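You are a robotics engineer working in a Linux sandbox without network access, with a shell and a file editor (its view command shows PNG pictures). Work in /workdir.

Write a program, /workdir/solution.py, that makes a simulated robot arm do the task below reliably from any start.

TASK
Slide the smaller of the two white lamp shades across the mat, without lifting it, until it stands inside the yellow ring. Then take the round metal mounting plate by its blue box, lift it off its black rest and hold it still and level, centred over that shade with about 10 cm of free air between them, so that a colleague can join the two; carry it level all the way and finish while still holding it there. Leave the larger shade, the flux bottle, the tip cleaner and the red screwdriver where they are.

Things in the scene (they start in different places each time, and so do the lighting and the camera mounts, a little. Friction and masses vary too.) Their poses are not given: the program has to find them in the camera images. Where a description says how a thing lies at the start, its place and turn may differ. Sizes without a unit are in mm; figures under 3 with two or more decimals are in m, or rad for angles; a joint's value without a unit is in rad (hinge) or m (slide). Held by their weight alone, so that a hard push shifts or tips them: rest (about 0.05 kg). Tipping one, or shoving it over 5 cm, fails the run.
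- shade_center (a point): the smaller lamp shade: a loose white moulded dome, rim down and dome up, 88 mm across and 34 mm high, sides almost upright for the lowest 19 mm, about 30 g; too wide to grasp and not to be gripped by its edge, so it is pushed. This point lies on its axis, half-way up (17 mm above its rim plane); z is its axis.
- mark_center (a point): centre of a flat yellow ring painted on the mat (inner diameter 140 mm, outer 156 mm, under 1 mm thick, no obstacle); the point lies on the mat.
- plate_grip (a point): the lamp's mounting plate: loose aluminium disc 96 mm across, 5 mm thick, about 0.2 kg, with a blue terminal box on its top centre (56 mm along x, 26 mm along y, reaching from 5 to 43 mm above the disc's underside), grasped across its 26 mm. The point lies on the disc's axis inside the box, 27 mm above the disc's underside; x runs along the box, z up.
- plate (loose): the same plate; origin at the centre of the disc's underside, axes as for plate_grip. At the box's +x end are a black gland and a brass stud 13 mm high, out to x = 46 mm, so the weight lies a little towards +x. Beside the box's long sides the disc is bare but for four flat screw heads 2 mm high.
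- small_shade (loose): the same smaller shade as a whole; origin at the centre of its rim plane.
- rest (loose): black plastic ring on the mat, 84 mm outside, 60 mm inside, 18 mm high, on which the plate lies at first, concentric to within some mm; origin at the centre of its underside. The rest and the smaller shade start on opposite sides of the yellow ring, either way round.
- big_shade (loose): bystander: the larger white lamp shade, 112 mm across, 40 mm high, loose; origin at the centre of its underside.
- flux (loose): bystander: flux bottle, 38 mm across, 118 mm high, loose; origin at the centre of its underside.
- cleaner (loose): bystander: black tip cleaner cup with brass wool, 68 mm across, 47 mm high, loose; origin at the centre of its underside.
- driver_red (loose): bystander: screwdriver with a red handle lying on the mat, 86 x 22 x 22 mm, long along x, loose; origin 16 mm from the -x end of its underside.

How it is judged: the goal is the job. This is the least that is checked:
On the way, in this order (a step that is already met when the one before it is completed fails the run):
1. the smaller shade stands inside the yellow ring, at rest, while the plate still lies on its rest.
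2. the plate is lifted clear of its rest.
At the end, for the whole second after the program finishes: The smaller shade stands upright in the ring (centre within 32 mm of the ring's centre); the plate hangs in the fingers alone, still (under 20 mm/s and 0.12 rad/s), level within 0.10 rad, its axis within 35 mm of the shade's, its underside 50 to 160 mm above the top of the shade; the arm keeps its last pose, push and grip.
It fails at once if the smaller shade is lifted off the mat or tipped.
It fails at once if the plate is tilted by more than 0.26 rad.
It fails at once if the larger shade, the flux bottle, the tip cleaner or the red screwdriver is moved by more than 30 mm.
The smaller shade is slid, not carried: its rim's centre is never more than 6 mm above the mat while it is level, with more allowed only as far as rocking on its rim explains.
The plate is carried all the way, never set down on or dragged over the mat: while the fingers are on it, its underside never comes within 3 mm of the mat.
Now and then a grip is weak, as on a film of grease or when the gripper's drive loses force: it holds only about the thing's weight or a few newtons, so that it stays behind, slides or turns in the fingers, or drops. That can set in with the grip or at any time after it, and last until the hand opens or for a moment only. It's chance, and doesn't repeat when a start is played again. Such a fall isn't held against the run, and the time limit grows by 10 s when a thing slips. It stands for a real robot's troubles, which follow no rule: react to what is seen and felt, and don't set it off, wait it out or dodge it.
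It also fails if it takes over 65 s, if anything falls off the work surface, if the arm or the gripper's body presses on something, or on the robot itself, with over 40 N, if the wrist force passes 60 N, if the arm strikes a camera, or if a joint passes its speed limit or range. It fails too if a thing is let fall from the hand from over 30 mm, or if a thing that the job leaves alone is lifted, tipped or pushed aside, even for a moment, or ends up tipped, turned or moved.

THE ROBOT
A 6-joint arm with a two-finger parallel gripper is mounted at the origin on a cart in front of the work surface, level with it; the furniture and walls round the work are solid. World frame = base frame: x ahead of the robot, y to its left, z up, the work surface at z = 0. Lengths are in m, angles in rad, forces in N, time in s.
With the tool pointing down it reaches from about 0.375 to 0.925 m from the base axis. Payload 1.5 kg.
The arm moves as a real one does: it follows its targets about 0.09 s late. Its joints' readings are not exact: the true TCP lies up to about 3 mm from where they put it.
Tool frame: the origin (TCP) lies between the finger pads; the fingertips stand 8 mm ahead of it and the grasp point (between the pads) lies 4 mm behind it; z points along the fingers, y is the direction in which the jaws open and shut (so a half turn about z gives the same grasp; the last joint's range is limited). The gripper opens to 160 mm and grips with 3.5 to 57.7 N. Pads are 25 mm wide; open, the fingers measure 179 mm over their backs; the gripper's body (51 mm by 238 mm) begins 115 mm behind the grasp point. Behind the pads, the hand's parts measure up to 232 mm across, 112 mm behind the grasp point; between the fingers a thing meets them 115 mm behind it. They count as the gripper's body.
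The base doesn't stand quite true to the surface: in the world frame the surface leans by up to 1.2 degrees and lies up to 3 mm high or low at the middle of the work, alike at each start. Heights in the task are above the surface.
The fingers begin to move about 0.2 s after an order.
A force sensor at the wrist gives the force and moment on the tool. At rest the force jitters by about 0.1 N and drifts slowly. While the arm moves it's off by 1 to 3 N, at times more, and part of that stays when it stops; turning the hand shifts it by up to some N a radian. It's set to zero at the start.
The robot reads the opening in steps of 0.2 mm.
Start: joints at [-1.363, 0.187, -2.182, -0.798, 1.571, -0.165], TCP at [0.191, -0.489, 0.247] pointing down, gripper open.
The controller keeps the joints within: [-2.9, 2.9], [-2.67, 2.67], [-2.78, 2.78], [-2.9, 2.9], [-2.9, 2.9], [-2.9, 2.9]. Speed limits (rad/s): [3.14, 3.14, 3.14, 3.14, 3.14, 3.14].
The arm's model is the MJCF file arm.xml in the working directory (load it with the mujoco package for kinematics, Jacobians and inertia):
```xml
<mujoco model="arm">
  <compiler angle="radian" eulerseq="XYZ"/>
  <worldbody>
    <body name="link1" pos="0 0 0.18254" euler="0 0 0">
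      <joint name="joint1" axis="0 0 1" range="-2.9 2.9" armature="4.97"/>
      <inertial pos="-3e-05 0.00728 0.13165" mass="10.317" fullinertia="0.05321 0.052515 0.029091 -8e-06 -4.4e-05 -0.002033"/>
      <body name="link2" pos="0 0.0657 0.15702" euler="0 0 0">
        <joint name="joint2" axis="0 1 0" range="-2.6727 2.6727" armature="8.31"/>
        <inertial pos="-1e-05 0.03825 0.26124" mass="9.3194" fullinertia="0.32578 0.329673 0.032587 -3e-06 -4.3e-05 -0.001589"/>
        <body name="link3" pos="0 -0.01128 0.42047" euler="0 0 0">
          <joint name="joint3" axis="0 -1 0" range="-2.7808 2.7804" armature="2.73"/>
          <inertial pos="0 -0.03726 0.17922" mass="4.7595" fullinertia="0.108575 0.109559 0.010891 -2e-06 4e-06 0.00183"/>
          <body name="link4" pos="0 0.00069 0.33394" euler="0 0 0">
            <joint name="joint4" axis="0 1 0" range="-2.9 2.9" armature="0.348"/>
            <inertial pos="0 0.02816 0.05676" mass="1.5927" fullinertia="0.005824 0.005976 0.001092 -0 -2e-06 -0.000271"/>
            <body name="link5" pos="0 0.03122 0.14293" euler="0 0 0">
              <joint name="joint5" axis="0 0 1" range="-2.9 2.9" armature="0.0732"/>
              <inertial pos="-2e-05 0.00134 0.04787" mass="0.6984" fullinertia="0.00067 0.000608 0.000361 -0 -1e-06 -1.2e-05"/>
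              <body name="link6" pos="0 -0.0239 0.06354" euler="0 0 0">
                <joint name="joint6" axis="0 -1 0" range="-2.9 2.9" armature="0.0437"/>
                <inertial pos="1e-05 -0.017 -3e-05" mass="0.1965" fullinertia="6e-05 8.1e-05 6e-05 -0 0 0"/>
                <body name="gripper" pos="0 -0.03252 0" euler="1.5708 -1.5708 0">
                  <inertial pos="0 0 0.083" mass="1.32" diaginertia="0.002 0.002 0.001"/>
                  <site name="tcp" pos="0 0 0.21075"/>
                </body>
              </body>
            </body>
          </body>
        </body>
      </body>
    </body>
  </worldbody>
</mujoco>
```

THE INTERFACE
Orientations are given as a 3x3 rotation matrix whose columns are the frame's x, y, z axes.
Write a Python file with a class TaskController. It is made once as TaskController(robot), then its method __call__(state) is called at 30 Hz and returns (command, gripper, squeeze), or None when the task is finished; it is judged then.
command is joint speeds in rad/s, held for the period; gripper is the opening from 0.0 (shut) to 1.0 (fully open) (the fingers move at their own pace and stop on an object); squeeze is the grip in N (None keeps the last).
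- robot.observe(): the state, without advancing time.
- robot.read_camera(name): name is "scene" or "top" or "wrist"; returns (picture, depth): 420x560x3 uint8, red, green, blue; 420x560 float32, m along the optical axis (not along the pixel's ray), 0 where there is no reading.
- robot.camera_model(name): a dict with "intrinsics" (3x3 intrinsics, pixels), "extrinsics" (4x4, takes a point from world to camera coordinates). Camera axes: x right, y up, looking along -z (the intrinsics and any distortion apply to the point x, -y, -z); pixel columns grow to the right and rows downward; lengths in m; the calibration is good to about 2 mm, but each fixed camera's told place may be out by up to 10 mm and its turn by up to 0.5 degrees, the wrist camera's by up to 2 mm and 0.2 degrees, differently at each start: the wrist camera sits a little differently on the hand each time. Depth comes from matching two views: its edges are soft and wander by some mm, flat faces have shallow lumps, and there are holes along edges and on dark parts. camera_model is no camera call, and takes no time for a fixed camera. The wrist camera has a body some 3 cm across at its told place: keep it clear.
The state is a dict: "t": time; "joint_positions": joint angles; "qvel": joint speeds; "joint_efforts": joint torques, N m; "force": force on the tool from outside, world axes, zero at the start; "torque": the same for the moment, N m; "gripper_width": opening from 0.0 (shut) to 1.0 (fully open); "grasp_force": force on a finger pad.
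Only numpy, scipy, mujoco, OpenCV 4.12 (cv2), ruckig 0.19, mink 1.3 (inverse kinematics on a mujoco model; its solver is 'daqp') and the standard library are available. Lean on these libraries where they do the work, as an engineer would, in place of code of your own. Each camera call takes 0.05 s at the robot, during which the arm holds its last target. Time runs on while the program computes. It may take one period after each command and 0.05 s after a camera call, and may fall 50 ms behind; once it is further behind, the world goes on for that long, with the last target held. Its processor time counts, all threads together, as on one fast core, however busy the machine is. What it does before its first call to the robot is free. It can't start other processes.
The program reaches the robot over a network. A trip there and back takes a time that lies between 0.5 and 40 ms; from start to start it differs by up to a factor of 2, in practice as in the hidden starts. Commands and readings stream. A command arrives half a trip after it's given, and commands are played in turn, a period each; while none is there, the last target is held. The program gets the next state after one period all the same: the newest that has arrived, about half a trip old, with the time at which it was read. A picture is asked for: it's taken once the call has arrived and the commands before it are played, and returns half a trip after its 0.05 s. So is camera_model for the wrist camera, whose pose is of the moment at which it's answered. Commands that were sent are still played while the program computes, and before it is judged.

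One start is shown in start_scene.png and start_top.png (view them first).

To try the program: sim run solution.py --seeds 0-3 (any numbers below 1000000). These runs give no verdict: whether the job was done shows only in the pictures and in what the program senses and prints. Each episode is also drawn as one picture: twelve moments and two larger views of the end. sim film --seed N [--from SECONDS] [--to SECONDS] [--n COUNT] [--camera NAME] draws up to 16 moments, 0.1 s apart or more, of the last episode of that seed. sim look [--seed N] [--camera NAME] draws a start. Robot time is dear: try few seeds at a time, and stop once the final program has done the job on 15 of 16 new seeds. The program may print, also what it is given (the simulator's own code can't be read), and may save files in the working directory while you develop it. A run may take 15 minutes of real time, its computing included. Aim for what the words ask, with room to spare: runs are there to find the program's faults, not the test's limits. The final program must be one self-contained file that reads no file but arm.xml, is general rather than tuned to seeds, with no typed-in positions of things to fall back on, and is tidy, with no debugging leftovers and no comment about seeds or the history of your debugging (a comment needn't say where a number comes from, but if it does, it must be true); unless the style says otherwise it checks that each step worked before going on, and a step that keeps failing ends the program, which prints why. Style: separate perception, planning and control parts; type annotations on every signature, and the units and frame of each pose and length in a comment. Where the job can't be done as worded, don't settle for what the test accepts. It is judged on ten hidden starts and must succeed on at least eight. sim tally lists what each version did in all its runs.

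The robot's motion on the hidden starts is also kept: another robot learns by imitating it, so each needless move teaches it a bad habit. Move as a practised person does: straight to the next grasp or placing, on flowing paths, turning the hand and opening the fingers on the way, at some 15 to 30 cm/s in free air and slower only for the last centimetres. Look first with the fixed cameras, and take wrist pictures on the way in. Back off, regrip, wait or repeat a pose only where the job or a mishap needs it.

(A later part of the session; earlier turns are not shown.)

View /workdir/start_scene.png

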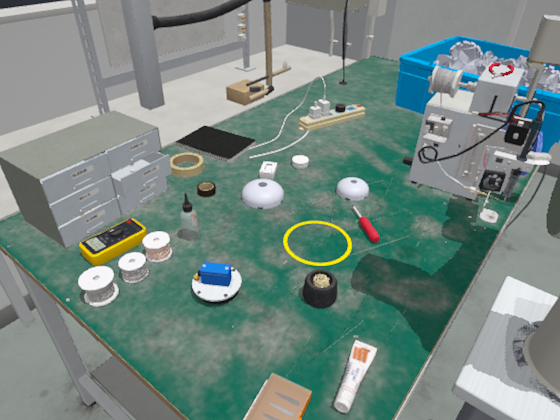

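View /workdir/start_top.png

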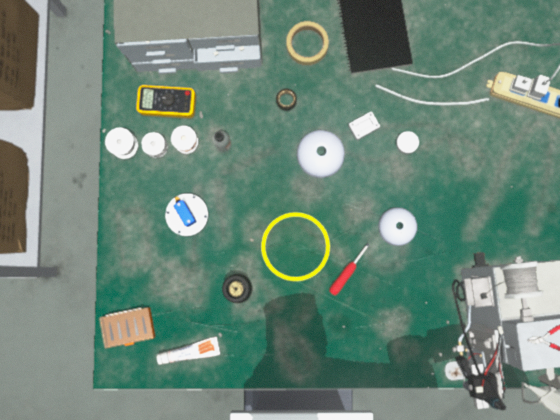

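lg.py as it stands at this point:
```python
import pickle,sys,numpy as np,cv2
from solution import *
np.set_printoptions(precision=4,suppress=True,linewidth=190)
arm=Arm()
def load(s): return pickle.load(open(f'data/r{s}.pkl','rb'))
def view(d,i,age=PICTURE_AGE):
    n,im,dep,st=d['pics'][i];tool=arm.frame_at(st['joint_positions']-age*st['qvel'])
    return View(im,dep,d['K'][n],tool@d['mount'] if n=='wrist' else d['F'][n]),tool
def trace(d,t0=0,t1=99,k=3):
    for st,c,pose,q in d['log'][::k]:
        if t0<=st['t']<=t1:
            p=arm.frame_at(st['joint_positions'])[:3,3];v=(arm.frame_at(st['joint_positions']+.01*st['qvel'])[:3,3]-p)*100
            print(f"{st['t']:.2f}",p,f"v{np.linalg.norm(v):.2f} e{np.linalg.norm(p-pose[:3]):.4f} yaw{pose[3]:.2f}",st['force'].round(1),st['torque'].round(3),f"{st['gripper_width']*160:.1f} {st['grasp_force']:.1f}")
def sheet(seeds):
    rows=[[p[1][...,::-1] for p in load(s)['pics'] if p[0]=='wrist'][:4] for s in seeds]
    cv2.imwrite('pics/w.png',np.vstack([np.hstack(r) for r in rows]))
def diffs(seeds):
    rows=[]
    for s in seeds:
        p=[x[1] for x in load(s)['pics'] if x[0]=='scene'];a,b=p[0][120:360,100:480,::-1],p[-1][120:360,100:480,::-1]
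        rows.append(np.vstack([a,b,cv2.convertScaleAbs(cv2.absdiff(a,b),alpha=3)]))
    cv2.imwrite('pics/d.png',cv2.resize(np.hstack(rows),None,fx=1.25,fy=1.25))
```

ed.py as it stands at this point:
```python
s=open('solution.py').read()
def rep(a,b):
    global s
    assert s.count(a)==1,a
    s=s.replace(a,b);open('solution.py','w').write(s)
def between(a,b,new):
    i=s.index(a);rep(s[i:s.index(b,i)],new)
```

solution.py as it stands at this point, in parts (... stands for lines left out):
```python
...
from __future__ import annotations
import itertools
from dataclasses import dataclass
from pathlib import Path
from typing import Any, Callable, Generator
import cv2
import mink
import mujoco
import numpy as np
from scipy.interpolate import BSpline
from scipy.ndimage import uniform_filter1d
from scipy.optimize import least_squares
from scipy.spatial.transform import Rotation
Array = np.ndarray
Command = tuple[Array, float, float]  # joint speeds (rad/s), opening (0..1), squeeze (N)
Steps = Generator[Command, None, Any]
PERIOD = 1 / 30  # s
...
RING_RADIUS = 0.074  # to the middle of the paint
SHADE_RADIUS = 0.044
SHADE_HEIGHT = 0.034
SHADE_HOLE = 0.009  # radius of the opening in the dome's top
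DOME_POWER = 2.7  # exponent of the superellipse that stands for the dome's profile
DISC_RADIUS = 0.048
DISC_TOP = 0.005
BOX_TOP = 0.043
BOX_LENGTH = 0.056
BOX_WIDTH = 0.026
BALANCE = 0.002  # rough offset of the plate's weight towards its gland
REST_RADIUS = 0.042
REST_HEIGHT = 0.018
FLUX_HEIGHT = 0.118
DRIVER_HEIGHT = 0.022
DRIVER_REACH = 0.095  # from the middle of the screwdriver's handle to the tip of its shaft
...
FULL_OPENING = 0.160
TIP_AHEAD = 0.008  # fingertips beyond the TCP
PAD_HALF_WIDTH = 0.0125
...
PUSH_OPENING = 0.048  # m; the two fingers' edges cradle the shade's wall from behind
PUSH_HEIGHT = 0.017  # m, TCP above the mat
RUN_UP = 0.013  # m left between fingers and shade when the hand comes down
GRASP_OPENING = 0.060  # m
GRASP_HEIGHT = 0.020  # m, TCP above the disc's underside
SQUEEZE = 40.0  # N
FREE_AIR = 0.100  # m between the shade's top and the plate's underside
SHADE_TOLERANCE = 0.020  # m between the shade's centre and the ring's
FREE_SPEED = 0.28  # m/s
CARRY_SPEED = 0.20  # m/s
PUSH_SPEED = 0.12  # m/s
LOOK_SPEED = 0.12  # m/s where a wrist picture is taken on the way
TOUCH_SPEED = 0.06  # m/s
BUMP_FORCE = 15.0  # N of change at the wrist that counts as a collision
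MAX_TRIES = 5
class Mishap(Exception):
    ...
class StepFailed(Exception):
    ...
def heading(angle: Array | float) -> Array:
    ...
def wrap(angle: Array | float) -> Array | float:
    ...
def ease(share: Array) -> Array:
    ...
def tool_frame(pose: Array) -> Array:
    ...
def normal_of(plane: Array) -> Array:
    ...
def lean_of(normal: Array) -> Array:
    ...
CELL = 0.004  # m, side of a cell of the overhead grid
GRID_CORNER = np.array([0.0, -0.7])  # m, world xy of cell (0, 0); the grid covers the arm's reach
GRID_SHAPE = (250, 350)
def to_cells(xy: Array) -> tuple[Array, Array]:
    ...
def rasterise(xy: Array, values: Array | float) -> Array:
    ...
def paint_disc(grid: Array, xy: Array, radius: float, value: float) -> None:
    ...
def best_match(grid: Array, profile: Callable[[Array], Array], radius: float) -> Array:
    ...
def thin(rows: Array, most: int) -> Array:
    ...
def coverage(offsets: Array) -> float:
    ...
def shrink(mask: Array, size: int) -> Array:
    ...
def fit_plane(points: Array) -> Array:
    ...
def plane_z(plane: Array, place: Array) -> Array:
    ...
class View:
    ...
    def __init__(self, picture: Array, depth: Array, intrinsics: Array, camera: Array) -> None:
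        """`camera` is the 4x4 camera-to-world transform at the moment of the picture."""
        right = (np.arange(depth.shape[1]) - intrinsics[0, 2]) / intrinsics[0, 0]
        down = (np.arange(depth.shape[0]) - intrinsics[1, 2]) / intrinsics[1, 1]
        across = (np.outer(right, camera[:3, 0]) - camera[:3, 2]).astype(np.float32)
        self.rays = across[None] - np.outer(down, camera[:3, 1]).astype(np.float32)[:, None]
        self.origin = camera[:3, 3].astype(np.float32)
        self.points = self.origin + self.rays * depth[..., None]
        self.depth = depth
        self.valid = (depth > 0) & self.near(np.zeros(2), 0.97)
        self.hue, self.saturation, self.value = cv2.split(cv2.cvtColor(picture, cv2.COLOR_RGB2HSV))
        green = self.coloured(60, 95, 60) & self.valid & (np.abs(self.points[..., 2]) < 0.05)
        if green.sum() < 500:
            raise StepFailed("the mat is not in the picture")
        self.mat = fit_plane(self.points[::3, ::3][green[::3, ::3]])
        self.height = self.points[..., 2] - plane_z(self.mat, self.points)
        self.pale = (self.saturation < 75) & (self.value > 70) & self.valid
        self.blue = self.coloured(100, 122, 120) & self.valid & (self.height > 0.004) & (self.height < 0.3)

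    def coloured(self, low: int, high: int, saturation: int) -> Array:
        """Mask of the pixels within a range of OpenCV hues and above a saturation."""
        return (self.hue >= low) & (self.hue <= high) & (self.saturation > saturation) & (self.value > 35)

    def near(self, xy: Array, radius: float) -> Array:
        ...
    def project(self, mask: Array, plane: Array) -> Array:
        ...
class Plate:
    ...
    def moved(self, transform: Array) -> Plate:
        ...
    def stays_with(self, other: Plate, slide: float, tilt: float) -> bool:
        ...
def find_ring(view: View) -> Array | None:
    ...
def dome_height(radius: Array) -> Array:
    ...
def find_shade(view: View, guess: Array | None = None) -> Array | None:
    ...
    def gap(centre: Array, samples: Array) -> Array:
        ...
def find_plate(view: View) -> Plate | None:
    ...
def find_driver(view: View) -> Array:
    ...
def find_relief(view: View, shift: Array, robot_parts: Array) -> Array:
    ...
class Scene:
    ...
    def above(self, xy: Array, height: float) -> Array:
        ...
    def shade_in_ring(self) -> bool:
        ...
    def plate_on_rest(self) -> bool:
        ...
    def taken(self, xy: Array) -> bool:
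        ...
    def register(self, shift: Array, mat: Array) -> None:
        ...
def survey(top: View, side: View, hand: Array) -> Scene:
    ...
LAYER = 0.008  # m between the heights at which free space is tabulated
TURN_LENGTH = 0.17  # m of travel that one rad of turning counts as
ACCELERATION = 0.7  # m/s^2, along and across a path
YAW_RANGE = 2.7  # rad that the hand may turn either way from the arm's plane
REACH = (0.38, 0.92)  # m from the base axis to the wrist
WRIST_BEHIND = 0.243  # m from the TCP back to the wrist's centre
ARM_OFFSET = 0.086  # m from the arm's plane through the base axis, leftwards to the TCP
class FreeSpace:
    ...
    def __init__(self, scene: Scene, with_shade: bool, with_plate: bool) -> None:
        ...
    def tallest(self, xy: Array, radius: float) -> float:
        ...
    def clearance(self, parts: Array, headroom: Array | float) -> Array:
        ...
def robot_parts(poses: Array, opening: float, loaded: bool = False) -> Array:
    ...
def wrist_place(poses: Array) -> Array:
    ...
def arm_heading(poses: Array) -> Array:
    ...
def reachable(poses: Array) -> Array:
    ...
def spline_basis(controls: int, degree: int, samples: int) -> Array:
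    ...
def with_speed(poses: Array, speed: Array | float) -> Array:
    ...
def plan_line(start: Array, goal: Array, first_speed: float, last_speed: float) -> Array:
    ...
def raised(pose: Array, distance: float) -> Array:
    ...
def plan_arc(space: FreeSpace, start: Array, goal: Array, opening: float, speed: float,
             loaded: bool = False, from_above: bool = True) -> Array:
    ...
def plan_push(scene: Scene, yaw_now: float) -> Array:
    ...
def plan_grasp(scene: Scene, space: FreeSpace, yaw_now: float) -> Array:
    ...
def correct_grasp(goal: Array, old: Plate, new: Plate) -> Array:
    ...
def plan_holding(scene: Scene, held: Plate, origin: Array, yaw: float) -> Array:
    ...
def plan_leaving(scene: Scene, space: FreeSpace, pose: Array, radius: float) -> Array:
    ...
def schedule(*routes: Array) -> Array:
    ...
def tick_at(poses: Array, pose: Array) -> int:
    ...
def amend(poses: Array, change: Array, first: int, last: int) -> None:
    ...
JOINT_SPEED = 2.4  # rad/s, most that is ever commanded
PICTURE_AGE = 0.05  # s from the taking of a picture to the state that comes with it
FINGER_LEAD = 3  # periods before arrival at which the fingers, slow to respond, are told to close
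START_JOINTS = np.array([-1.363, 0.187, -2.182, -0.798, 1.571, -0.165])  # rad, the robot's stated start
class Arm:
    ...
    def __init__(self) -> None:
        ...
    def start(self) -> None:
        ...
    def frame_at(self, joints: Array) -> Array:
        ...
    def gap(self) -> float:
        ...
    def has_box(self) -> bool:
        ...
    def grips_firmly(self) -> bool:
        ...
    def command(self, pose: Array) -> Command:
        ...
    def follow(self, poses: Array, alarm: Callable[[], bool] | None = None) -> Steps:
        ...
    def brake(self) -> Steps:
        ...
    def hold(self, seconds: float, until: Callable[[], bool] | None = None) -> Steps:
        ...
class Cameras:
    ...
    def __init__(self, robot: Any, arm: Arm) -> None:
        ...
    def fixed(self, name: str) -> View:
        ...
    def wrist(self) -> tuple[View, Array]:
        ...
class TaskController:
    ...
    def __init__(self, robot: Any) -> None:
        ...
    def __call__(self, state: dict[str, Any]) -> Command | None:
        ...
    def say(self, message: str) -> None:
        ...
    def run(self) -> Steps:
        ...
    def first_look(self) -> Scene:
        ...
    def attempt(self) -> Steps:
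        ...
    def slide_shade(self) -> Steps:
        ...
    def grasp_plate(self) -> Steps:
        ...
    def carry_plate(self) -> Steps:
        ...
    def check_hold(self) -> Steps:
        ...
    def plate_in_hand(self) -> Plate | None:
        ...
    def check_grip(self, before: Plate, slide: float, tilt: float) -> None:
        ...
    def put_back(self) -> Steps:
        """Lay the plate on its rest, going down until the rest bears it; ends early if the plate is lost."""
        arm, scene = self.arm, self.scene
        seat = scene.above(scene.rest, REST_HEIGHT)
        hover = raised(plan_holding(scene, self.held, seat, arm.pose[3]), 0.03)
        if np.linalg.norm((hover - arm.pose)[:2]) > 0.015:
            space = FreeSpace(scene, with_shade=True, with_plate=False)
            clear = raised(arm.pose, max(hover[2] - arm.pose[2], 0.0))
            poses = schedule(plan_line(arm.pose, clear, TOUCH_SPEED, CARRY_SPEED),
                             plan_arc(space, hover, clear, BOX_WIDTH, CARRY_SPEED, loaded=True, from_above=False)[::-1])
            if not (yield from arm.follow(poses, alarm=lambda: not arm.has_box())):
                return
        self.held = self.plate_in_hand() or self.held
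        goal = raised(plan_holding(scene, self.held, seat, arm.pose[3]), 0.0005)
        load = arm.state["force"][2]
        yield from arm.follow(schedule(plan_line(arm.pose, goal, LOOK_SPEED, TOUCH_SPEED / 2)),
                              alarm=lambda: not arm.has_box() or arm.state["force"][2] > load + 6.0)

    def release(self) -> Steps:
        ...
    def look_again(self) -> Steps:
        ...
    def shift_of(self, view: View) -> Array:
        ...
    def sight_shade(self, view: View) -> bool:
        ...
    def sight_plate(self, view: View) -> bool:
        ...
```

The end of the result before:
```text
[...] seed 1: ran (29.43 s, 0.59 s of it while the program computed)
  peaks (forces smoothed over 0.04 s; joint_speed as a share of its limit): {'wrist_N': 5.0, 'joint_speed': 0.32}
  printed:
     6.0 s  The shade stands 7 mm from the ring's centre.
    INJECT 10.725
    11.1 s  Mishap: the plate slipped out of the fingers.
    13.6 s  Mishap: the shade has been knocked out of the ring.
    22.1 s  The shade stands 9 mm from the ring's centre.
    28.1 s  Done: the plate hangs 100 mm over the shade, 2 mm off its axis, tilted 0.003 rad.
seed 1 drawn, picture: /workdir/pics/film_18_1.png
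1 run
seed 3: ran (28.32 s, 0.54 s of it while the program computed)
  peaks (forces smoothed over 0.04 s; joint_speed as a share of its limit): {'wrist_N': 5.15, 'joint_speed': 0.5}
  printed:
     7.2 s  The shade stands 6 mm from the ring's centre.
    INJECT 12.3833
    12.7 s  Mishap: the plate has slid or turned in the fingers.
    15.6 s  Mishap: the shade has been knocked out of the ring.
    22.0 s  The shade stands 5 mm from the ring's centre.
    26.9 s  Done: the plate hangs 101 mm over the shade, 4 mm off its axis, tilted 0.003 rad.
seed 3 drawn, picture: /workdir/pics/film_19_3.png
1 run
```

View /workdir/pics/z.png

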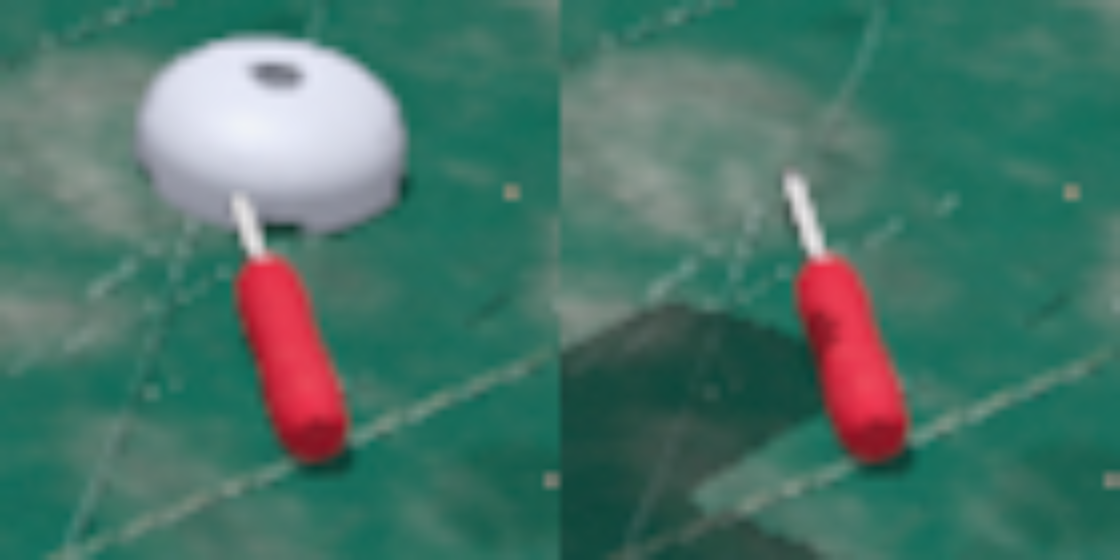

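```bash
cd /workdir; python -c "
from lg import *
for s in (4,3):
  d=load(s)
  for i,p in enumerate(d['pics']):
    if p[0]=='wrist' and p[3]['t']>9:
      v,tool=view(d,i);pl=find_plate(v);print(round(p[3]['t'],2),pl and (pl.origin,pl.normal,pl.moved(np.linalg.inv(tool)).origin,pl.moved(np.linalg.inv(tool)).normal))
trace(load(4),12.8,18,4)"
```

View /workdir/pics/film_17_4.png

View /workdir/pics/film_19_3.png

```text
9.67 (array([ 0.5762, -0.251 ,  0.0173]), array([ 0.0196, -0.0027,  0.9998]), array([0.0025, 0.0016, 0.0211]), array([ 0.0007, -0.0009, -1.    ]))
10.19 (array([ 0.5773, -0.2512,  0.0282]), array([ 0.0192, -0.0032,  0.9998]), array([0.0019, 0.001 , 0.0209]), array([ 0.0013, -0.0007, -1.    ]))
12.06 (array([ 0.5512, -0.089 ,  0.0006]), array([ 0.0223, -0.0032,  0.9997]), array([0.0157, 0.0165, 0.1479]), array([ 0.0017, -0.0023, -1.    ]))
13.1 (array([ 0.5515, -0.0896, -0.0006]), array([ 0.0199, -0.0066,  0.9998]), array([0.0011, 0.001 , 0.083 ]), array([ 0.0049, -0.0023, -1.    ]))
14.0 (array([ 0.5503, -0.0907, -0.0005]), array([ 0.0196, -0.0049,  0.9998]), array([0.0033, 0.0012, 0.0203]), array([-0.0013, -0.0001, -1.    ]))
14.53 (array([ 0.5516, -0.0911,  0.0004]), array([ 0.0193, -0.0065,  0.9998]), array([0.0034, 0.0011, 0.0295]), array([-0.0004, -0.0039, -1.    ]))
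15.87 (array([ 0.5489, -0.0895,  0.0001]), array([ 0.0208, -0.0071,  0.9998]), array([0.0029, 0.0021, 0.0755]), array([ 0.0004,  0.0002, -1.    ]))
17.11 (array([ 0.5487, -0.0906, -0.0004]), array([ 0.0212, -0.0039,  0.9998]), array([0.0025, 0.0012, 0.0201]), array([-0.0028,  0.0002, -1.    ]))
17.64 (array([ 0.5487, -0.0905,  0.0108]), array([ 0.0222, -0.0057,  0.9997]), array([0.0025, 0.001 , 0.02  ]), array([-0.0016,  0.0003, -1.    ]))
19.04 (array([0.5694, 0.0401, 0.1328]), array([0.0245, 0.0008, 0.9997]), array([0.0026, 0.001 , 0.02  ]), array([-0.0048,  0.001 , -1.    ]))
19.38 (array([0.57  , 0.04  , 0.1328]), array([0.0257, 0.0014, 0.9997]), array([0.0026, 0.001 , 0.02  ]), array([-0.0059, -0.0003, -1.    ]))
9.31 (array([ 0.6397, -0.1605,  0.0191]), array([ 0.0204, -0.0029,  0.9998]), array([0.0031, 0.0075, 0.0793]), array([ 0.0067,  0.0092, -0.9999]))
10.21 (array([ 0.6392, -0.1598,  0.0184]), array([ 0.021 , -0.0034,  0.9998]), array([-0.0032, -0.0007,  0.0211]), array([ 0.0019,  0.0008, -1.    ]))
10.75 (array([ 0.6381, -0.1615,  0.0301]), array([ 0.024 , -0.0024,  0.9997]), array([-0.0035,  0.001 ,  0.0211]), array([ 0.0024, -0.0014, -1.    ]))
12.52 (array([0.5104, 0.0136, 0.1376]), array([ 0.0241, -0.001 ,  0.9997]), array([-0.0029,  0.001 ,  0.021 ]), array([ 0.0052, -0.0008, -1.    ]))
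12.69 (array([0.5109, 0.014 , 0.1349]), array([ 0.0158, -0.0004,  0.9999]), array([-0.0033,  0.0008,  0.0244]), array([ 0.    ,  0.0003, -1.    ]))
13.53 (array([0.4324, 0.0547, 0.0056]), array([0.0198, 0.0024, 0.9998]), array([-0.0848, -0.0226,  0.1536]), array([-0.0012, -0.0034, -1.    ]))
14.56 (array([0.432 , 0.0566, 0.004 ]), array([ 0.0209, -0.0038,  0.9998]), array([-0.0054, -0.0017,  0.0828]), array([ 0.0063,  0.0049, -1.    ]))
15.47 (array([0.4314, 0.0558, 0.004 ]), array([ 0.0226, -0.0015,  0.9997]), array([-0.0038,  0.0011,  0.0205]), array([ 0.0037, -0.0025, -1.    ]))
18.03 (array([ 0.6362, -0.1564,  0.0445]), array([ 0.0335, -0.0073,  0.9994]), array([-0.0034,  0.0009,  0.0204]), array([ 0.0065, -0.0018, -1.    ]))
19.3 (array([ 0.64  , -0.1575,  0.0183]), array([ 0.0215, -0.0033,  0.9998]), array([-0.0035,  0.0011,  0.0203]), array([ 0.0077, -0.0005, -1.    ]))
20.81 (array([ 0.6392, -0.1525,  0.0191]), array([ 0.0218, -0.0024,  0.9998]), array([0.0879, 0.1042, 0.0731]), array([ 0.01  , -0.0017, -0.9999]))
22.04 None
23.44 (array([ 0.6423, -0.1596,  0.0191]), array([ 0.0199, -0.0025,  0.9998]), array([0.0013, 0.005 , 0.0792]), array([ 0.0086,  0.0021, -1.    ]))
24.34 (array([ 0.6405, -0.1577,  0.0184]), array([ 0.0236, -0.0029,  0.9997]), array([-0.0047, -0.0019,  0.0212]), array([ 0.005 ,  0.0004, -1.    ]))
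24.88 (array([ 0.6399, -0.1607,  0.0295]), array([ 0.0234, -0.0017,  0.9997]), array([-0.0046,  0.001 ,  0.0211]), array([ 0.0027, -0.0006, -1.    ]))
26.62 (array([0.5131, 0.008 , 0.1378]), array([ 0.0184, -0.0002,  0.9998]), array([-0.0042,  0.001 ,  0.021 ]), array([ 0.0022, -0.0015, -1.    ]))
26.95 (array([0.5123, 0.0083, 0.1374]), array([ 0.0194, -0.0012,  0.9998]), array([-0.0046,  0.001 ,  0.021 ]), array([ 0.0029, -0.0002, -1.    ]))
12.80 [ 0.5572 -0.089   0.1339] v0.13 e0.0259 yaw-2.15 [0.2 0.6 0.5] [ 0.034 -0.011 -0.012] 60.0 0.0
12.93 [ 0.5561 -0.0893  0.1099] v0.22 e0.0305 yaw-2.07 [-0.3  0.   1. ] [ 0.046 -0.024  0.002] 60.0 0.0
13.13 [ 0.5517 -0.0885  0.0666] v0.16 e0.0088 yaw-2.05 [ 1.2  0.5 -4.3] [ 0.041 -0.115  0.006] 60.0 0.0
13.27 [ 0.5569 -0.0895  0.0609] v0.10 e0.0174 yaw-2.04 [2.5 1.5 3.8] [ 0.044 -0.265  0.005] 60.0 0.0
13.40 [ 0.5546 -0.0887  0.045 ] v0.09 e0.0127 yaw-2.04 [-0.5  1.6 -0.5] [ 0.071 -0.016 -0.001] 60.0 0.0
13.53 [ 0.5534 -0.0884  0.0327] v0.09 e0.0091 yaw-2.04 [ 0.3  0.8 -0.6] [ 0.046 -0.016 -0.007] 60.0 0.0
13.67 [ 0.5527 -0.0882  0.0233] v0.05 e0.0036 yaw-2.04 [-0.2  1.4 -0.1] [ 0.045 -0.022 -0.006] 60.0 0.0
13.80 [ 0.5528 -0.0882  0.0196] v0.01 e0.0003 yaw-2.04 [ 0.2  0.6 -0.5] [ 0.032 -0.022 -0.   ] 60.0 0.0
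13.93 [ 0.5534 -0.0883  0.0199] v0.00 e0.0008 yaw-2.04 [0.6 0.9 0.2] [ 0.03  -0.062 -0.006] 55.6 0.0
14.13 [ 0.5533 -0.0883  0.0198] v0.00 e0.0006 yaw-2.04 [0.4 0.7 0.7] [ 0.054 -0.015  0.01 ] 25.9 39.8
14.27 [ 0.5531 -0.0883  0.0199] v0.01 e0.0052 yaw-2.04 [ 0.7  0.8 -1.9] [ 0.017 -0.124 -0.002] 25.9 39.8
14.40 [ 0.5531 -0.0882  0.0247] v0.07 e0.0040 yaw-2.04 [ 0.3  0.3 -0.8] [0.073 0.067 0.001] 26.1 6.1
14.60 [ 0.5545 -0.0887  0.0302] v0.00 e0.0016 yaw-2.04 [0.9 0.4 0.6] [ 0.024 -0.143 -0.01 ] 26.1 6.0
14.73 [ 0.5532 -0.0883  0.0301] v0.03 e0.0072 yaw-2.04 [ 0.7  0.7 -1.5] [-0.001 -0.149 -0.004] 26.1 6.0
14.87 [ 0.5521 -0.0879  0.0365] v0.08 e0.0147 yaw-2.04 [ 0.8  0.9 -1.8] [ 0.04 -0.03 -0.01] 26.1 6.0
15.00 [ 0.5528 -0.0882  0.0512] v0.14 e0.0169 yaw-2.04 [ 0.1  0.1 -0.5] [ 0.002 -0.039  0.001] 21.2 0.0
15.13 [ 0.5545 -0.0886  0.0697] v0.12 e0.0063 yaw-2.04 [ 0.7  1.6 -0.1] [ 0.047 -0.022 -0.005] 1.2 0.0
15.27 [ 0.555  -0.0888  0.0783] v0.01 e0.0026 yaw-2.04 [0.3 0.7 1. ] [ 0.034 -0.033  0.004] 0.4 0.0
15.40 [ 0.5534 -0.0883  0.076 ] v0.01 e0.0006 yaw-2.04 [ 0.   0.6 -0. ] [ 0.054 -0.011 -0.003] 0.4 0.0
15.53 [ 0.5533 -0.0883  0.0753] v0.00 e0.0009 yaw-2.04 [ 0.1  0.6 -0.1] [ 0.037 -0.022 -0.002] 16.2 0.0
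15.67 [ 0.5536 -0.0884  0.0754] v0.00 e0.0006 yaw-2.04 [0.3 0.7 0.1] [ 0.039 -0.019 -0.004] 42.4 0.0
15.80 [ 0.5537 -0.0885  0.0755] v0.00 e0.0003 yaw-2.04 [0.1 0.8 0.2] [ 0.041 -0.029 -0.006] 58.6 0.0
16.18 [ 0.554  -0.0885  0.0754] v0.01 e0.0044 yaw-2.04 [-0.4  0.8  0.3] [ 0.043 -0.011 -0.004] 60.0 0.0
16.31 [ 0.5552 -0.0889  0.0718] v0.06 e0.0150 yaw-2.04 [0.2 0.3 0.6] [ 0.037 -0.025 -0.01 ] 60.0 0.0
16.44 [ 0.5547 -0.0892  0.0577] v0.15 e0.0179 yaw-2.04 [0.5 0.8 0.6] [ 0.038 -0.045 -0.006] 60.0 0.0
16.57 [ 0.5519 -0.0888  0.0386] v0.12 e0.0110 yaw-2.04 [ 0.8 -0.8 -1.1] [ 0.043 -0.029 -0.008] 60.0 0.0
16.71 [ 0.5501 -0.0885  0.0255] v0.07 e0.0045 yaw-2.03 [ 0.4  0.2 -1.1] [ 0.033 -0.012 -0.004] 60.0 0.0
16.84 [ 0.5506 -0.0888  0.0201] v0.02 e0.0009 yaw-2.03 [-0.4  0.8 -0.3] [ 0.033 -0.03  -0.   ] 60.0 0.0
16.98 [ 0.5512 -0.0889  0.0195] v0.01 e0.0005 yaw-2.03 [-0.1  0.5 -0.1] [ 0.033 -0.016  0.001] 60.0 0.0
17.18 [ 0.5514 -0.089   0.0197] v0.00 e0.0007 yaw-2.03 [-0.   0.7  0.2] [ 0.036 -0.031  0.002] 31.3 0.0
17.31 [ 0.5514 -0.089   0.0196] v0.00 e0.0020 yaw-2.03 [-0.2  0.6  0.5] [0.029 0.003 0.008] 25.9 40.0
17.44 [ 0.5505 -0.0887  0.0208] v0.04 e0.0086 yaw-2.03 [ 0.3  0.9 -3.3] [ 0.057 -0.02  -0.003] 25.9 40.0
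17.57 [ 0.5513 -0.0889  0.0294] v0.08 e0.0102 yaw-2.03 [ 0.7  1.1 -2.2] [ 0.023 -0.042 -0.003] 25.9 40.0
17.77 [ 0.5512 -0.0892  0.0402] v0.07 e0.0161 yaw-2.03 [ 0.7  0.2 -3.9] [-0.029  0.008  0.007] 25.9 40.0
17.91 [ 0.5495 -0.0884  0.055 ] v0.17 e0.0264 yaw-2.03 [-0.3  1.8 -3.8] [-0.    -0.028 -0.01 ] 25.9 40.0
```

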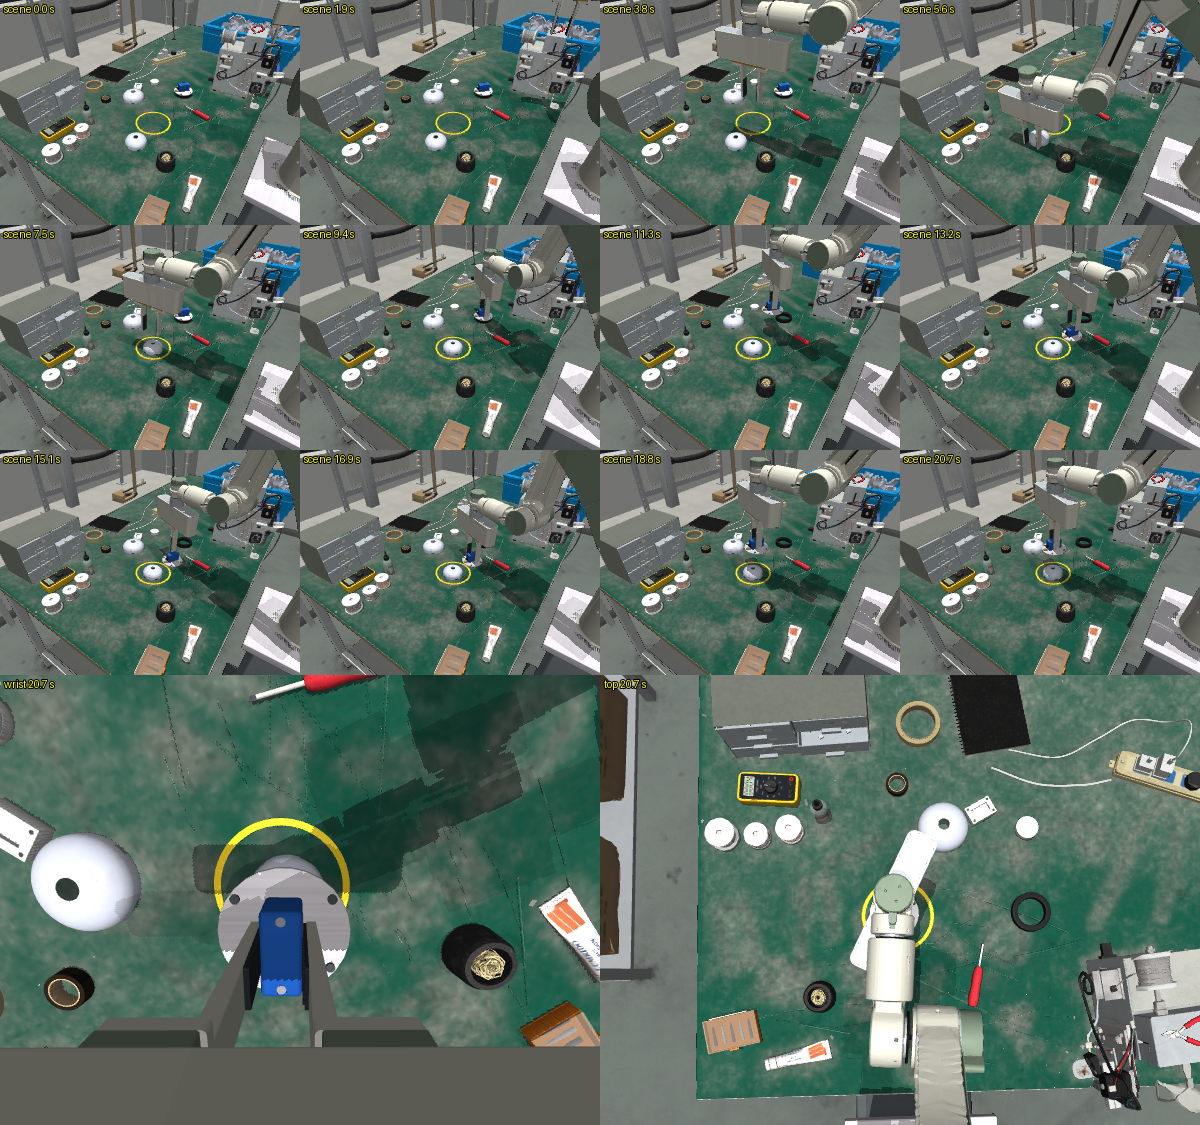

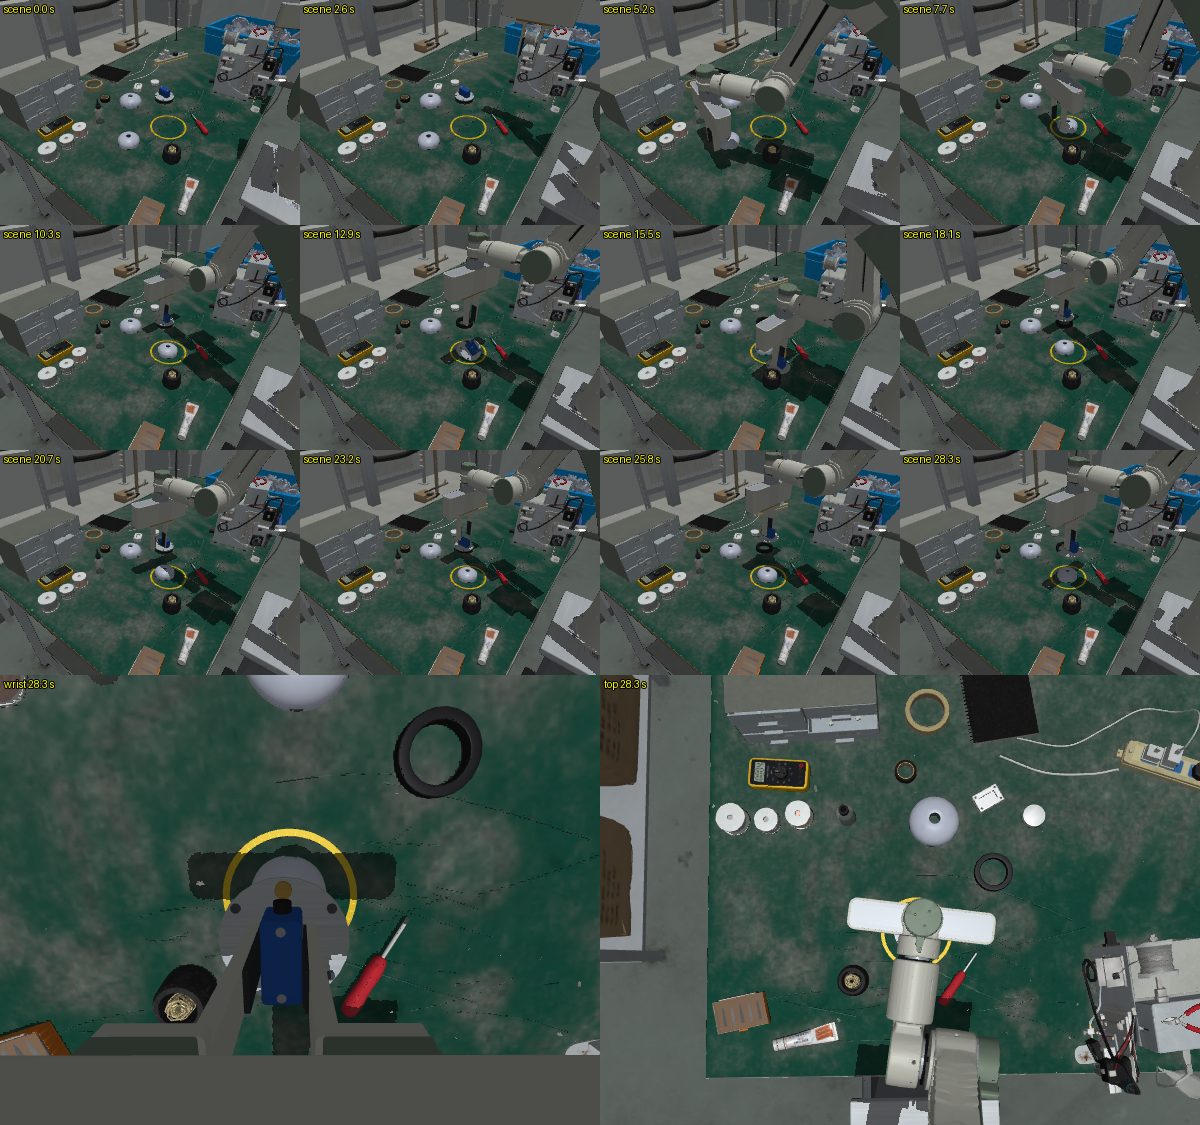

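```bash
cd /workdir; python - <<'E'
from ed import *
rep("(self.value > 70) & self.valid","(self.value > 0.6 * self.value[green].mean()) & self.valid")
rep("(self.value > 35)","(self.value > 22)")
rep('''        """Lay the plate on its rest, going down until the rest bears it; ends early if the plate is lost."""
        arm, scene = self.arm, self.scene
        seat = scene.above(scene.rest, REST_HEIGHT)
''','''        """Lay the plate down for a new grip; ends early if the plate is lost.

        It goes back where it lay if it has hardly left and the shade needs no push, and otherwise on to its rest.
        """
        arm, scene = self.arm, self.scene
        hardly_left = np.linalg.norm(arm.pose[:2] - scene.plate.origin[:2]) < 0.015
        seat = scene.plate.origin if hardly_left and scene.shade_in_ring() else scene.above(scene.rest, REST_HEIGHT)
''')
E
python -c "
from lg import *
for s in (0,1,3,4,8,9,12,36):
  d=load(s);o=''
  for i,p in enumerate(d['pics']):
    v,tool=view(d,i);pl=find_plate(v);o+=' '+p[0][0]+('P' if pl else '-')+('S' if find_shade(v) is not None else '-')
    if pl and p[0]=='wrist':
      m=v.near(pl.origin,.044)&(abs(v.points[...,2]-pl.origin[2]-.005)<.004);o+='%.1f'%(np.percentile(v.value[m],25)/v.value[v.coloured(60,95,60)].mean())
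  print(s,o)
"; awk 'length>120' solution.py; python -m pyflakes solution.py; sed -n '/^class TaskController/,$p' solution.py; sim run solution.py --seeds 1000-1007
```

```text
0  tPS sPS w-S w-S wPS1.6 wP-1.6 wP-1.6 wPS1.6 wPS1.6 wP-1.6 t-S wP-1.6 wP-1.6 wP-1.5 sPS wP-1.5
1  tPS sPS w-S w-S wP-2.0 wP-1.4 wP-2.0 wP-2.0 t-S wP-1.9 wP-1.4 wP-2.0 wP-1.4 t-S w-S w-S wP-2.0 wP-1.4 wP-2.0 wP-2.0 sPS wP-2.0
3  tPS sPS w-S w-S wP-1.2 wP-1.2 wP-1.2 wP-1.2 sPS wP-1.2 wPS1.2 wPS1.2 wPS1.3 wP-1.2 wP-1.2 t-S wPS2.2 w-S wP-1.2 wP-1.2 wP-1.2 wP-1.2 sPS wP-1.2
4  tPS sPS w-S w-S wP-1.8 wP-1.7 wP-1.6 wP-1.6 t-S wP-1.7 wP-1.7 wP-1.6 wP-1.7 t-S wP-1.7 wP-1.6 wP-1.6 s-S wP-1.6
8  tPS sPS w-S w-S wPS1.9 wP-1.8 wP-1.6 wP-1.5 sPS wP-1.5 sPS
9  tPS sPS w-S w-S wPS2.0 wPS1.5 wPS2.0 wP-2.0 sPS wP-2.0 sPS
12  tPS sPS w-S w-S wP-1.7 wP-1.6 wP-1.6 wP-1.6 s-S wP-1.6 sPS
36  tPS sPS w-S w-S wP-2.0 wP-1.5 wP-2.0 wP-2.0 sPS wP-2.0 sPS
class TaskController:
    """The job, step by step; each step is checked before the next begins."""

    def __init__(self, robot: Any) -> None:
        self.robot = robot
        self.arm = Arm()
        self.cameras: Cameras
        self.scene: Scene
        self.held: Plate  # tool frame: the plate as last seen in the fingers
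        self.steps = self.run()

    def __call__(self, state: dict[str, Any]) -> Command | None:
        self.arm.state = state
        try:
            return next(self.steps, None)
        except StepFailed as reason:
            self.say(f"Giving up: {reason}.")
            return None

    def say(self, message: str) -> None:
        """Print what has happened, and when."""
        print(f"{self.arm.state['t']:4.1f} s  {message}")

    def run(self) -> Steps:
        """The whole job; after a mishap it looks again and goes on from how things then stand."""
        arm = self.arm
        arm.start()
        self.cameras = Cameras(self.robot, arm)
        self.scene = self.first_look()
        for _ in range(MAX_TRIES):
            try:
                yield from self.attempt()
                return
            except Mishap as mishap:
                trouble = str(mishap)
            self.say(f"Mishap: {trouble}.")
            try:
                if arm.has_box():
                    yield from self.put_back()
                yield from self.look_again()
            except Mishap as mishap:
                raise StepFailed(f"while recovering, {mishap}") from None
        raise StepFailed(f"{MAX_TRIES} tries failed; in the last, {trouble}")

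    def first_look(self) -> Scene:
        """Survey the scene with the fixed cameras, taking new pictures if something is missed."""
        for _ in range(MAX_TRIES):
            try:
                return survey(self.cameras.fixed("top"), self.cameras.fixed("scene"), self.arm.pose)
            except Mishap as mishap:
                trouble = str(mishap)
        raise StepFailed(trouble)

    def attempt(self) -> Steps:
        """Do what remains of the job. A fallen plate is picked up before the shade is pushed again."""
        if not self.scene.shade_in_ring() and self.scene.plate_on_rest():
            yield from self.slide_shade()
        yield from self.grasp_plate()
        yield from self.carry_plate()
        yield from self.check_hold()

    def slide_shade(self) -> Steps:
        """Come down behind the shade, correcting by a wrist picture on the way, and push it into the ring."""
        arm, scene = self.arm, self.scene
        push = plan_push(scene, arm.pose[3])
        space = FreeSpace(scene, with_shade=True, with_plate=True)
        clear = plan_leaving(scene, space, arm.pose, 1.25 * arm.opening)
        poses = schedule(plan_line(arm.pose, clear, FREE_SPEED, FREE_SPEED),
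                         plan_arc(space, clear, push[0, :6], arm.opening, FREE_SPEED), push)
        out, look = tick_at(poses, clear), tick_at(poses, push[0])
        yield from arm.follow(poses[:out])
        arm.opening = PUSH_OPENING
        yield from arm.follow(poses[out:look])

        view, _ = self.cameras.wrist()
        shade = find_shade(view, scene.shade)
        if shade is None:
            raise Mishap("the shade is not where it was seen")
        change = np.zeros_like(poses)
        change[:, :2], change[:, 2] = shade - scene.shade, plane_z(view.mat - scene.mat, poses)
        amend(poses, change, look - 1, look + 10)
        scene.register(shade - scene.shade, view.mat)
        yield from arm.follow(poses[look:])

        view, _ = self.cameras.wrist()
        shade, ring = find_shade(view, scene.ring), find_ring(view)
        if ring is not None:
            scene.register(ring - scene.ring, view.mat)
        if shade is not None:
            scene.shade = shade
        if shade is None or not scene.shade_in_ring():
            raise Mishap("the shade did not arrive in the ring")
        self.say(f"The shade stands {1000 * np.linalg.norm(shade - scene.ring):.0f} mm from the ring's centre.")

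    def grasp_plate(self) -> Steps:
        """Go to the box, correcting by a wrist picture on the way down, and close the fingers on it."""
        arm, scene = self.arm, self.scene
        space = FreeSpace(scene, with_shade=True, with_plate=True)
        goal = plan_grasp(scene, space, arm.pose[3])
        arm.opening = GRASP_OPENING
        if np.linalg.norm((goal - arm.pose)[:2]) < 0.010 and np.linalg.norm((goal - arm.pose)[3:]) < 0.25:
            poses = schedule(plan_line(arm.pose, goal, CARRY_SPEED, TOUCH_SPEED))
        else:
            clear, hover = plan_leaving(scene, space, arm.pose, 0.05), raised(goal, 0.042)
            poses = schedule(plan_line(arm.pose, clear, FREE_SPEED, FREE_SPEED),
                             plan_arc(space, clear, hover, GRASP_OPENING, FREE_SPEED),
                             plan_line(hover, goal, LOOK_SPEED, TOUCH_SPEED))
            look = np.flatnonzero(poses[:, 2] >= hover[2] - 0.001)[-1]
            yield from arm.follow(poses[:look])
            plate = find_plate(self.cameras.wrist()[0])
            if plate is None or np.linalg.norm(plate.origin - scene.plate.origin) > 0.02:
                raise Mishap("the plate is not where it was seen")
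            amend(poses, correct_grasp(goal, scene.plate, plate), look - 1, look + 9)
            scene.plate, poses = plate, poses[look:]
        yield from arm.follow(poses[:-FINGER_LEAD])
        arm.opening = 0.0
        yield from arm.follow(poses[-FINGER_LEAD:])

        yield from arm.hold(0.17)
        held = self.plate_in_hand()
        yield from arm.hold(0.5, until=arm.grips_firmly)
        if held is None or not arm.grips_firmly():
            yield from self.release()
            raise Mishap("the fingers did not close firmly on the box")
        held.origin[1] = 0.0  # the closing jaws centre the box
        self.held = held

    def carry_plate(self) -> Steps:
        """Lift the plate, see that it comes along, and carry it level to its place over the shade."""
        arm, scene, grasped = self.arm, self.scene, self.held
        if not scene.shade_in_ring():
            raise Mishap("the shade has been knocked out of the ring")
        goal = plan_holding(scene, grasped, scene.above(scene.shade, SHADE_HEIGHT + FREE_AIR), arm.pose[3])
        clear = raised(arm.pose, 0.02)
        space = FreeSpace(scene, with_shade=True, with_plate=False)
        poses = schedule(plan_line(arm.pose, clear, TOUCH_SPEED, 1.3 * TOUCH_SPEED),
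                         plan_arc(space, clear, goal, BOX_WIDTH, CARRY_SPEED, loaded=True, from_above=False))
        lift, poses = np.split(poses, [tick_at(poses, clear)])
        smooth = yield from arm.follow(lift, alarm=lambda: not arm.grips_firmly())
        self.check_grip(grasped, 0.003, 0.05)  # strict, since just off the rest a regrip costs little
        for _ in range(MAX_TRIES):
            if not smooth:  # the grip faltered, but has been found firm and the plate in its place
                poses = schedule(plan_arc(space, arm.pose, goal, BOX_WIDTH, CARRY_SPEED, loaded=True, from_above=False))
            smooth = yield from arm.follow(poses, alarm=lambda: not arm.grips_firmly())
            self.check_grip(grasped, 0.010, 0.05)
            if smooth:
                return
        raise Mishap("the grip keeps faltering")

    def check_hold(self) -> Steps:
        """See that the plate hangs still and level over the shade, and that the shade is still in the ring."""
        arm, scene = self.arm, self.scene
        if not self.sight_shade(self.cameras.fixed("scene")):
            self.say("The shade cannot be made out under the plate; going by its last sighting.")
        if not scene.shade_in_ring():
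            raise Mishap("the shade has left the ring")
        goal = plan_holding(scene, self.held, scene.above(scene.shade, SHADE_HEIGHT + FREE_AIR), arm.pose[3])
        if np.linalg.norm((goal - arm.pose)[:3]) > 0.012:
            yield from arm.follow(schedule(plan_line(arm.pose, goal, TOUCH_SPEED, TOUCH_SPEED)))
        yield from arm.hold(0.2, until=lambda: not arm.grips_firmly())
        self.check_grip(self.held, 0.001, 0.02)
        plate = self.held.moved(arm.frame_at(arm.state["joint_positions"]))
        aside = np.linalg.norm(plate.origin[:2] - scene.shade)
        air = plate.origin[2] - scene.above(scene.shade, SHADE_HEIGHT)[2]
        tilt = np.linalg.norm(plate.normal - normal_of(scene.mat))
        outcome = f"{1000 * air:.0f} mm over the shade, {1000 * aside:.0f} mm off its axis, tilted {tilt:.3f} rad"
        if aside > 0.025 or abs(air - FREE_AIR) > 0.02 or tilt > 0.07:
            raise Mishap(f"the plate hangs {outcome}")
        self.say(f"Done: the plate hangs {outcome}.")

    def plate_in_hand(self) -> Plate | None:
        """The plate in the tool frame, if a wrist picture shows it at the fingers."""
        view, tool = self.cameras.wrist()
        plate = find_plate(view)
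        if plate is None or np.linalg.norm(plate.origin - tool[:3, 3]) > BOX_TOP + 2 * TIP_AHEAD:
            return None
        return plate.moved(np.linalg.inv(tool))

    def check_grip(self, before: Plate, slide: float, tilt: float) -> None:
        """See that the plate has slid (m) and turned (rad) in the fingers less than the limits since `before`."""
        if not self.arm.has_box():
            raise Mishap("the plate slipped out of the fingers")
        held = self.plate_in_hand() or self.plate_in_hand()
        if held is None:
            raise Mishap("two pictures do not show the plate in the fingers")
        self.held = held
        if not held.stays_with(before, slide, tilt):
            raise Mishap("the plate has slid or turned in the fingers")
        if not self.arm.grips_firmly():
            raise Mishap("the grip went weak")

    def put_back(self) -> Steps:
        """Lay the plate down for a new grip; ends early if the plate is lost.

        It goes back where it lay if it has hardly left and the shade needs no push, and otherwise on to its rest.
        """
        arm, scene = self.arm, self.scene
        hardly_left = np.linalg.norm(arm.pose[:2] - scene.plate.origin[:2]) < 0.015
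        seat = scene.plate.origin if hardly_left and scene.shade_in_ring() else scene.above(scene.rest, REST_HEIGHT)
        hover = raised(plan_holding(scene, self.held, seat, arm.pose[3]), 0.03)
        if np.linalg.norm((hover - arm.pose)[:2]) > 0.015:
            space = FreeSpace(scene, with_shade=True, with_plate=False)
            clear = raised(arm.pose, max(hover[2] - arm.pose[2], 0.0))
            poses = schedule(plan_line(arm.pose, clear, TOUCH_SPEED, CARRY_SPEED),
                             plan_arc(space, hover, clear, BOX_WIDTH, CARRY_SPEED, loaded=True, from_above=False)[::-1])
            if not (yield from arm.follow(poses, alarm=lambda: not arm.has_box())):
                return
        self.held = self.plate_in_hand() or self.held
        goal = raised(plan_holding(scene, self.held, seat, arm.pose[3]), 0.0005)
        load = arm.state["force"][2]
        yield from arm.follow(schedule(plan_line(arm.pose, goal, LOOK_SPEED, TOUCH_SPEED / 2)),
                              alarm=lambda: not arm.has_box() or arm.state["force"][2] > load + 6.0)

    def release(self) -> Steps:
        """Open the fingers enough for a new grasp."""
        arm = self.arm
        arm.opening = GRASP_OPENING
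        yield from arm.hold(1.0, until=lambda: arm.gap() > GRASP_OPENING - 0.005)

    def look_again(self) -> Steps:
        """Find the plate and the shade anew, raising the hand out of the way only if no camera sees them."""
        arm, scene = self.arm, self.scene
        yield from self.release()
        plate_seen = shade_seen = False
        for rise in (0.0, 0.08, 0.08):
            yield from arm.follow(schedule(plan_line(arm.pose, raised(arm.pose, rise), FREE_SPEED, FREE_SPEED)))
            for name in ("wrist", "top", "scene"):
                view = self.cameras.wrist()[0] if name == "wrist" else self.cameras.fixed(name)
                plate_seen = plate_seen or self.sight_plate(view)
                shade_seen = shade_seen or self.sight_shade(view)
                covered = np.linalg.norm(scene.plate.origin[:2] - scene.shade) < DISC_RADIUS
                if plate_seen and (shade_seen or covered):
                    return
        raise StepFailed(f"the {'shade' if plate_seen else 'plate'} is not to be seen the right way up")

    def shift_of(self, view: View) -> Array:
        """World xy (m) to add to what a view shows so that its ring lies on the known one."""
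        ring = find_ring(view)
        if ring is None or np.linalg.norm(self.scene.ring - ring) > 0.04:
            return np.zeros(2)
        return self.scene.ring - ring

    def sight_shade(self, view: View) -> bool:
        """Update the shade's place if the view shows it, anywhere but where a bystander is known to stand."""
        scene, shift = self.scene, self.shift_of(view)
        for guess in (scene.shade - shift, None):
            shade = find_shade(view, guess)
            if shade is not None and not scene.taken(shade + shift):
                scene.shade = shade + shift
                return True
        return False

    def sight_plate(self, view: View) -> bool:
        """Update the plate's place if the view shows it."""
        plate = find_plate(view)
        if plate is not None:
            height = plate.origin[2] - plane_z(view.mat, plate.origin)
            plate.origin = self.scene.above(plate.origin[:2] + self.shift_of(view), height)
            self.scene.plate = plate
        return plate is not None
seed 1000: ran (14.41 s, 0.19 s of it while the program computed)
  peaks (forces smoothed over 0.04 s; joint_speed as a share of its limit): {'wrist_N': 4.48, 'joint_speed': 0.28}
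  printed:
     7.5 s  The shade stands 5 mm from the ring's centre.
    13.1 s  Done: the plate hangs 100 mm over the shade, 2 mm off its axis, tilted 0.004 rad.
seed 1001: ran (14.89 s, 0.18 s of it while the program computed)
  peaks (forces smoothed over 0.04 s; joint_speed as a share of its limit): {'wrist_N': 4.63, 'joint_speed': 0.35}
  printed:
     8.9 s  The shade stands 5 mm from the ring's centre.
    13.6 s  Done: the plate hangs 100 mm over the shade, 3 mm off its axis, tilted 0.005 rad.
seed 1002: ran (13.44 s, 0.17 s of it while the program computed)
  peaks (forces smoothed over 0.04 s; joint_speed as a share of its limit): {'wrist_N': 4.7, 'joint_speed': 0.27}
  printed:
     6.2 s  The shade stands 5 mm from the ring's centre.
    12.1 s  Done: the plate hangs 101 mm over the shade, 4 mm off its axis, tilted 0.005 rad.
seed 1003: ran (15.52 s, 0.18 s of it while the program computed)
  peaks (forces smoothed over 0.04 s; joint_speed as a share of its limit): {'wrist_N': 4.96, 'joint_speed': 0.3}
  printed:
     8.6 s  The shade stands 12 mm from the ring's centre.
    14.2 s  Done: the plate hangs 100 mm over the shade, 15 mm off its axis, tilted 0.014 rad.
seed 1004: ran (14.35 s, 0.17 s of it while the program computed)
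  peaks (forces smoothed over 0.04 s; joint_speed as a share of its limit): {'wrist_N': 4.63, 'joint_speed': 0.36}
  printed:
     6.8 s  The shade stands 11 mm from the ring's centre.
    13.0 s  Done: the plate hangs 100 mm over the shade, 3 mm off its axis, tilted 0.003 rad.
seed 1005: ran (14.31 s, 0.19 s of it while the program computed)
  peaks (forces smoothed over 0.04 s; joint_speed as a share of its limit): {'wrist_N': 4.53, 'joint_speed': 0.49}
  printed:
     8.1 s  The shade stands 10 mm from the ring's centre.
    13.0 s  Done: the plate hangs 100 mm over the shade, 5 mm off its axis, tilted 0.003 rad.
seed 1006: ran (12.76 s, 0.17 s of it while the program computed)
  peaks (forces smoothed over 0.04 s; joint_speed as a share of its limit): {'wrist_N': 4.75, 'joint_speed': 0.5}
  printed:
     6.3 s  The shade stands 8 mm from the ring's centre.
    11.4 s  Done: the plate hangs 100 mm over the shade, 3 mm off its axis, tilted 0.007 rad.
seed 1007: ran (14.29 s, 0.17 s of it while the program computed)
  peaks (forces smoothed over 0.04 s; joint_speed as a share of its limit): {'wrist_N': 5.11, 'joint_speed': 0.29}
  printed:
     7.0 s  The shade stands 5 mm from the ring's centre.
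    13.0 s  Done: the plate hangs 100 mm over the shade, 3 mm off its axis, tilted 0.002 rad.
seed 1000 drawn, picture: /workdir/pics/film_27_1000.png
seed 1001 drawn, picture: /workdir/pics/film_27_1001.png
seed 1002 drawn, picture: /workdir/pics/film_27_1002.png
seed 1003 drawn, picture: /workdir/pics/film_27_1003.png
seed 1004 drawn, picture: /workdir/pics/film_27_1004.png
seed 1005 drawn, picture: /workdir/pics/film_27_1005.png
seed 1006 drawn, picture: /workdir/pics/film_27_1006.png
seed 1007 drawn, picture: /workdir/pics/film_27_1007.png
8 run
```

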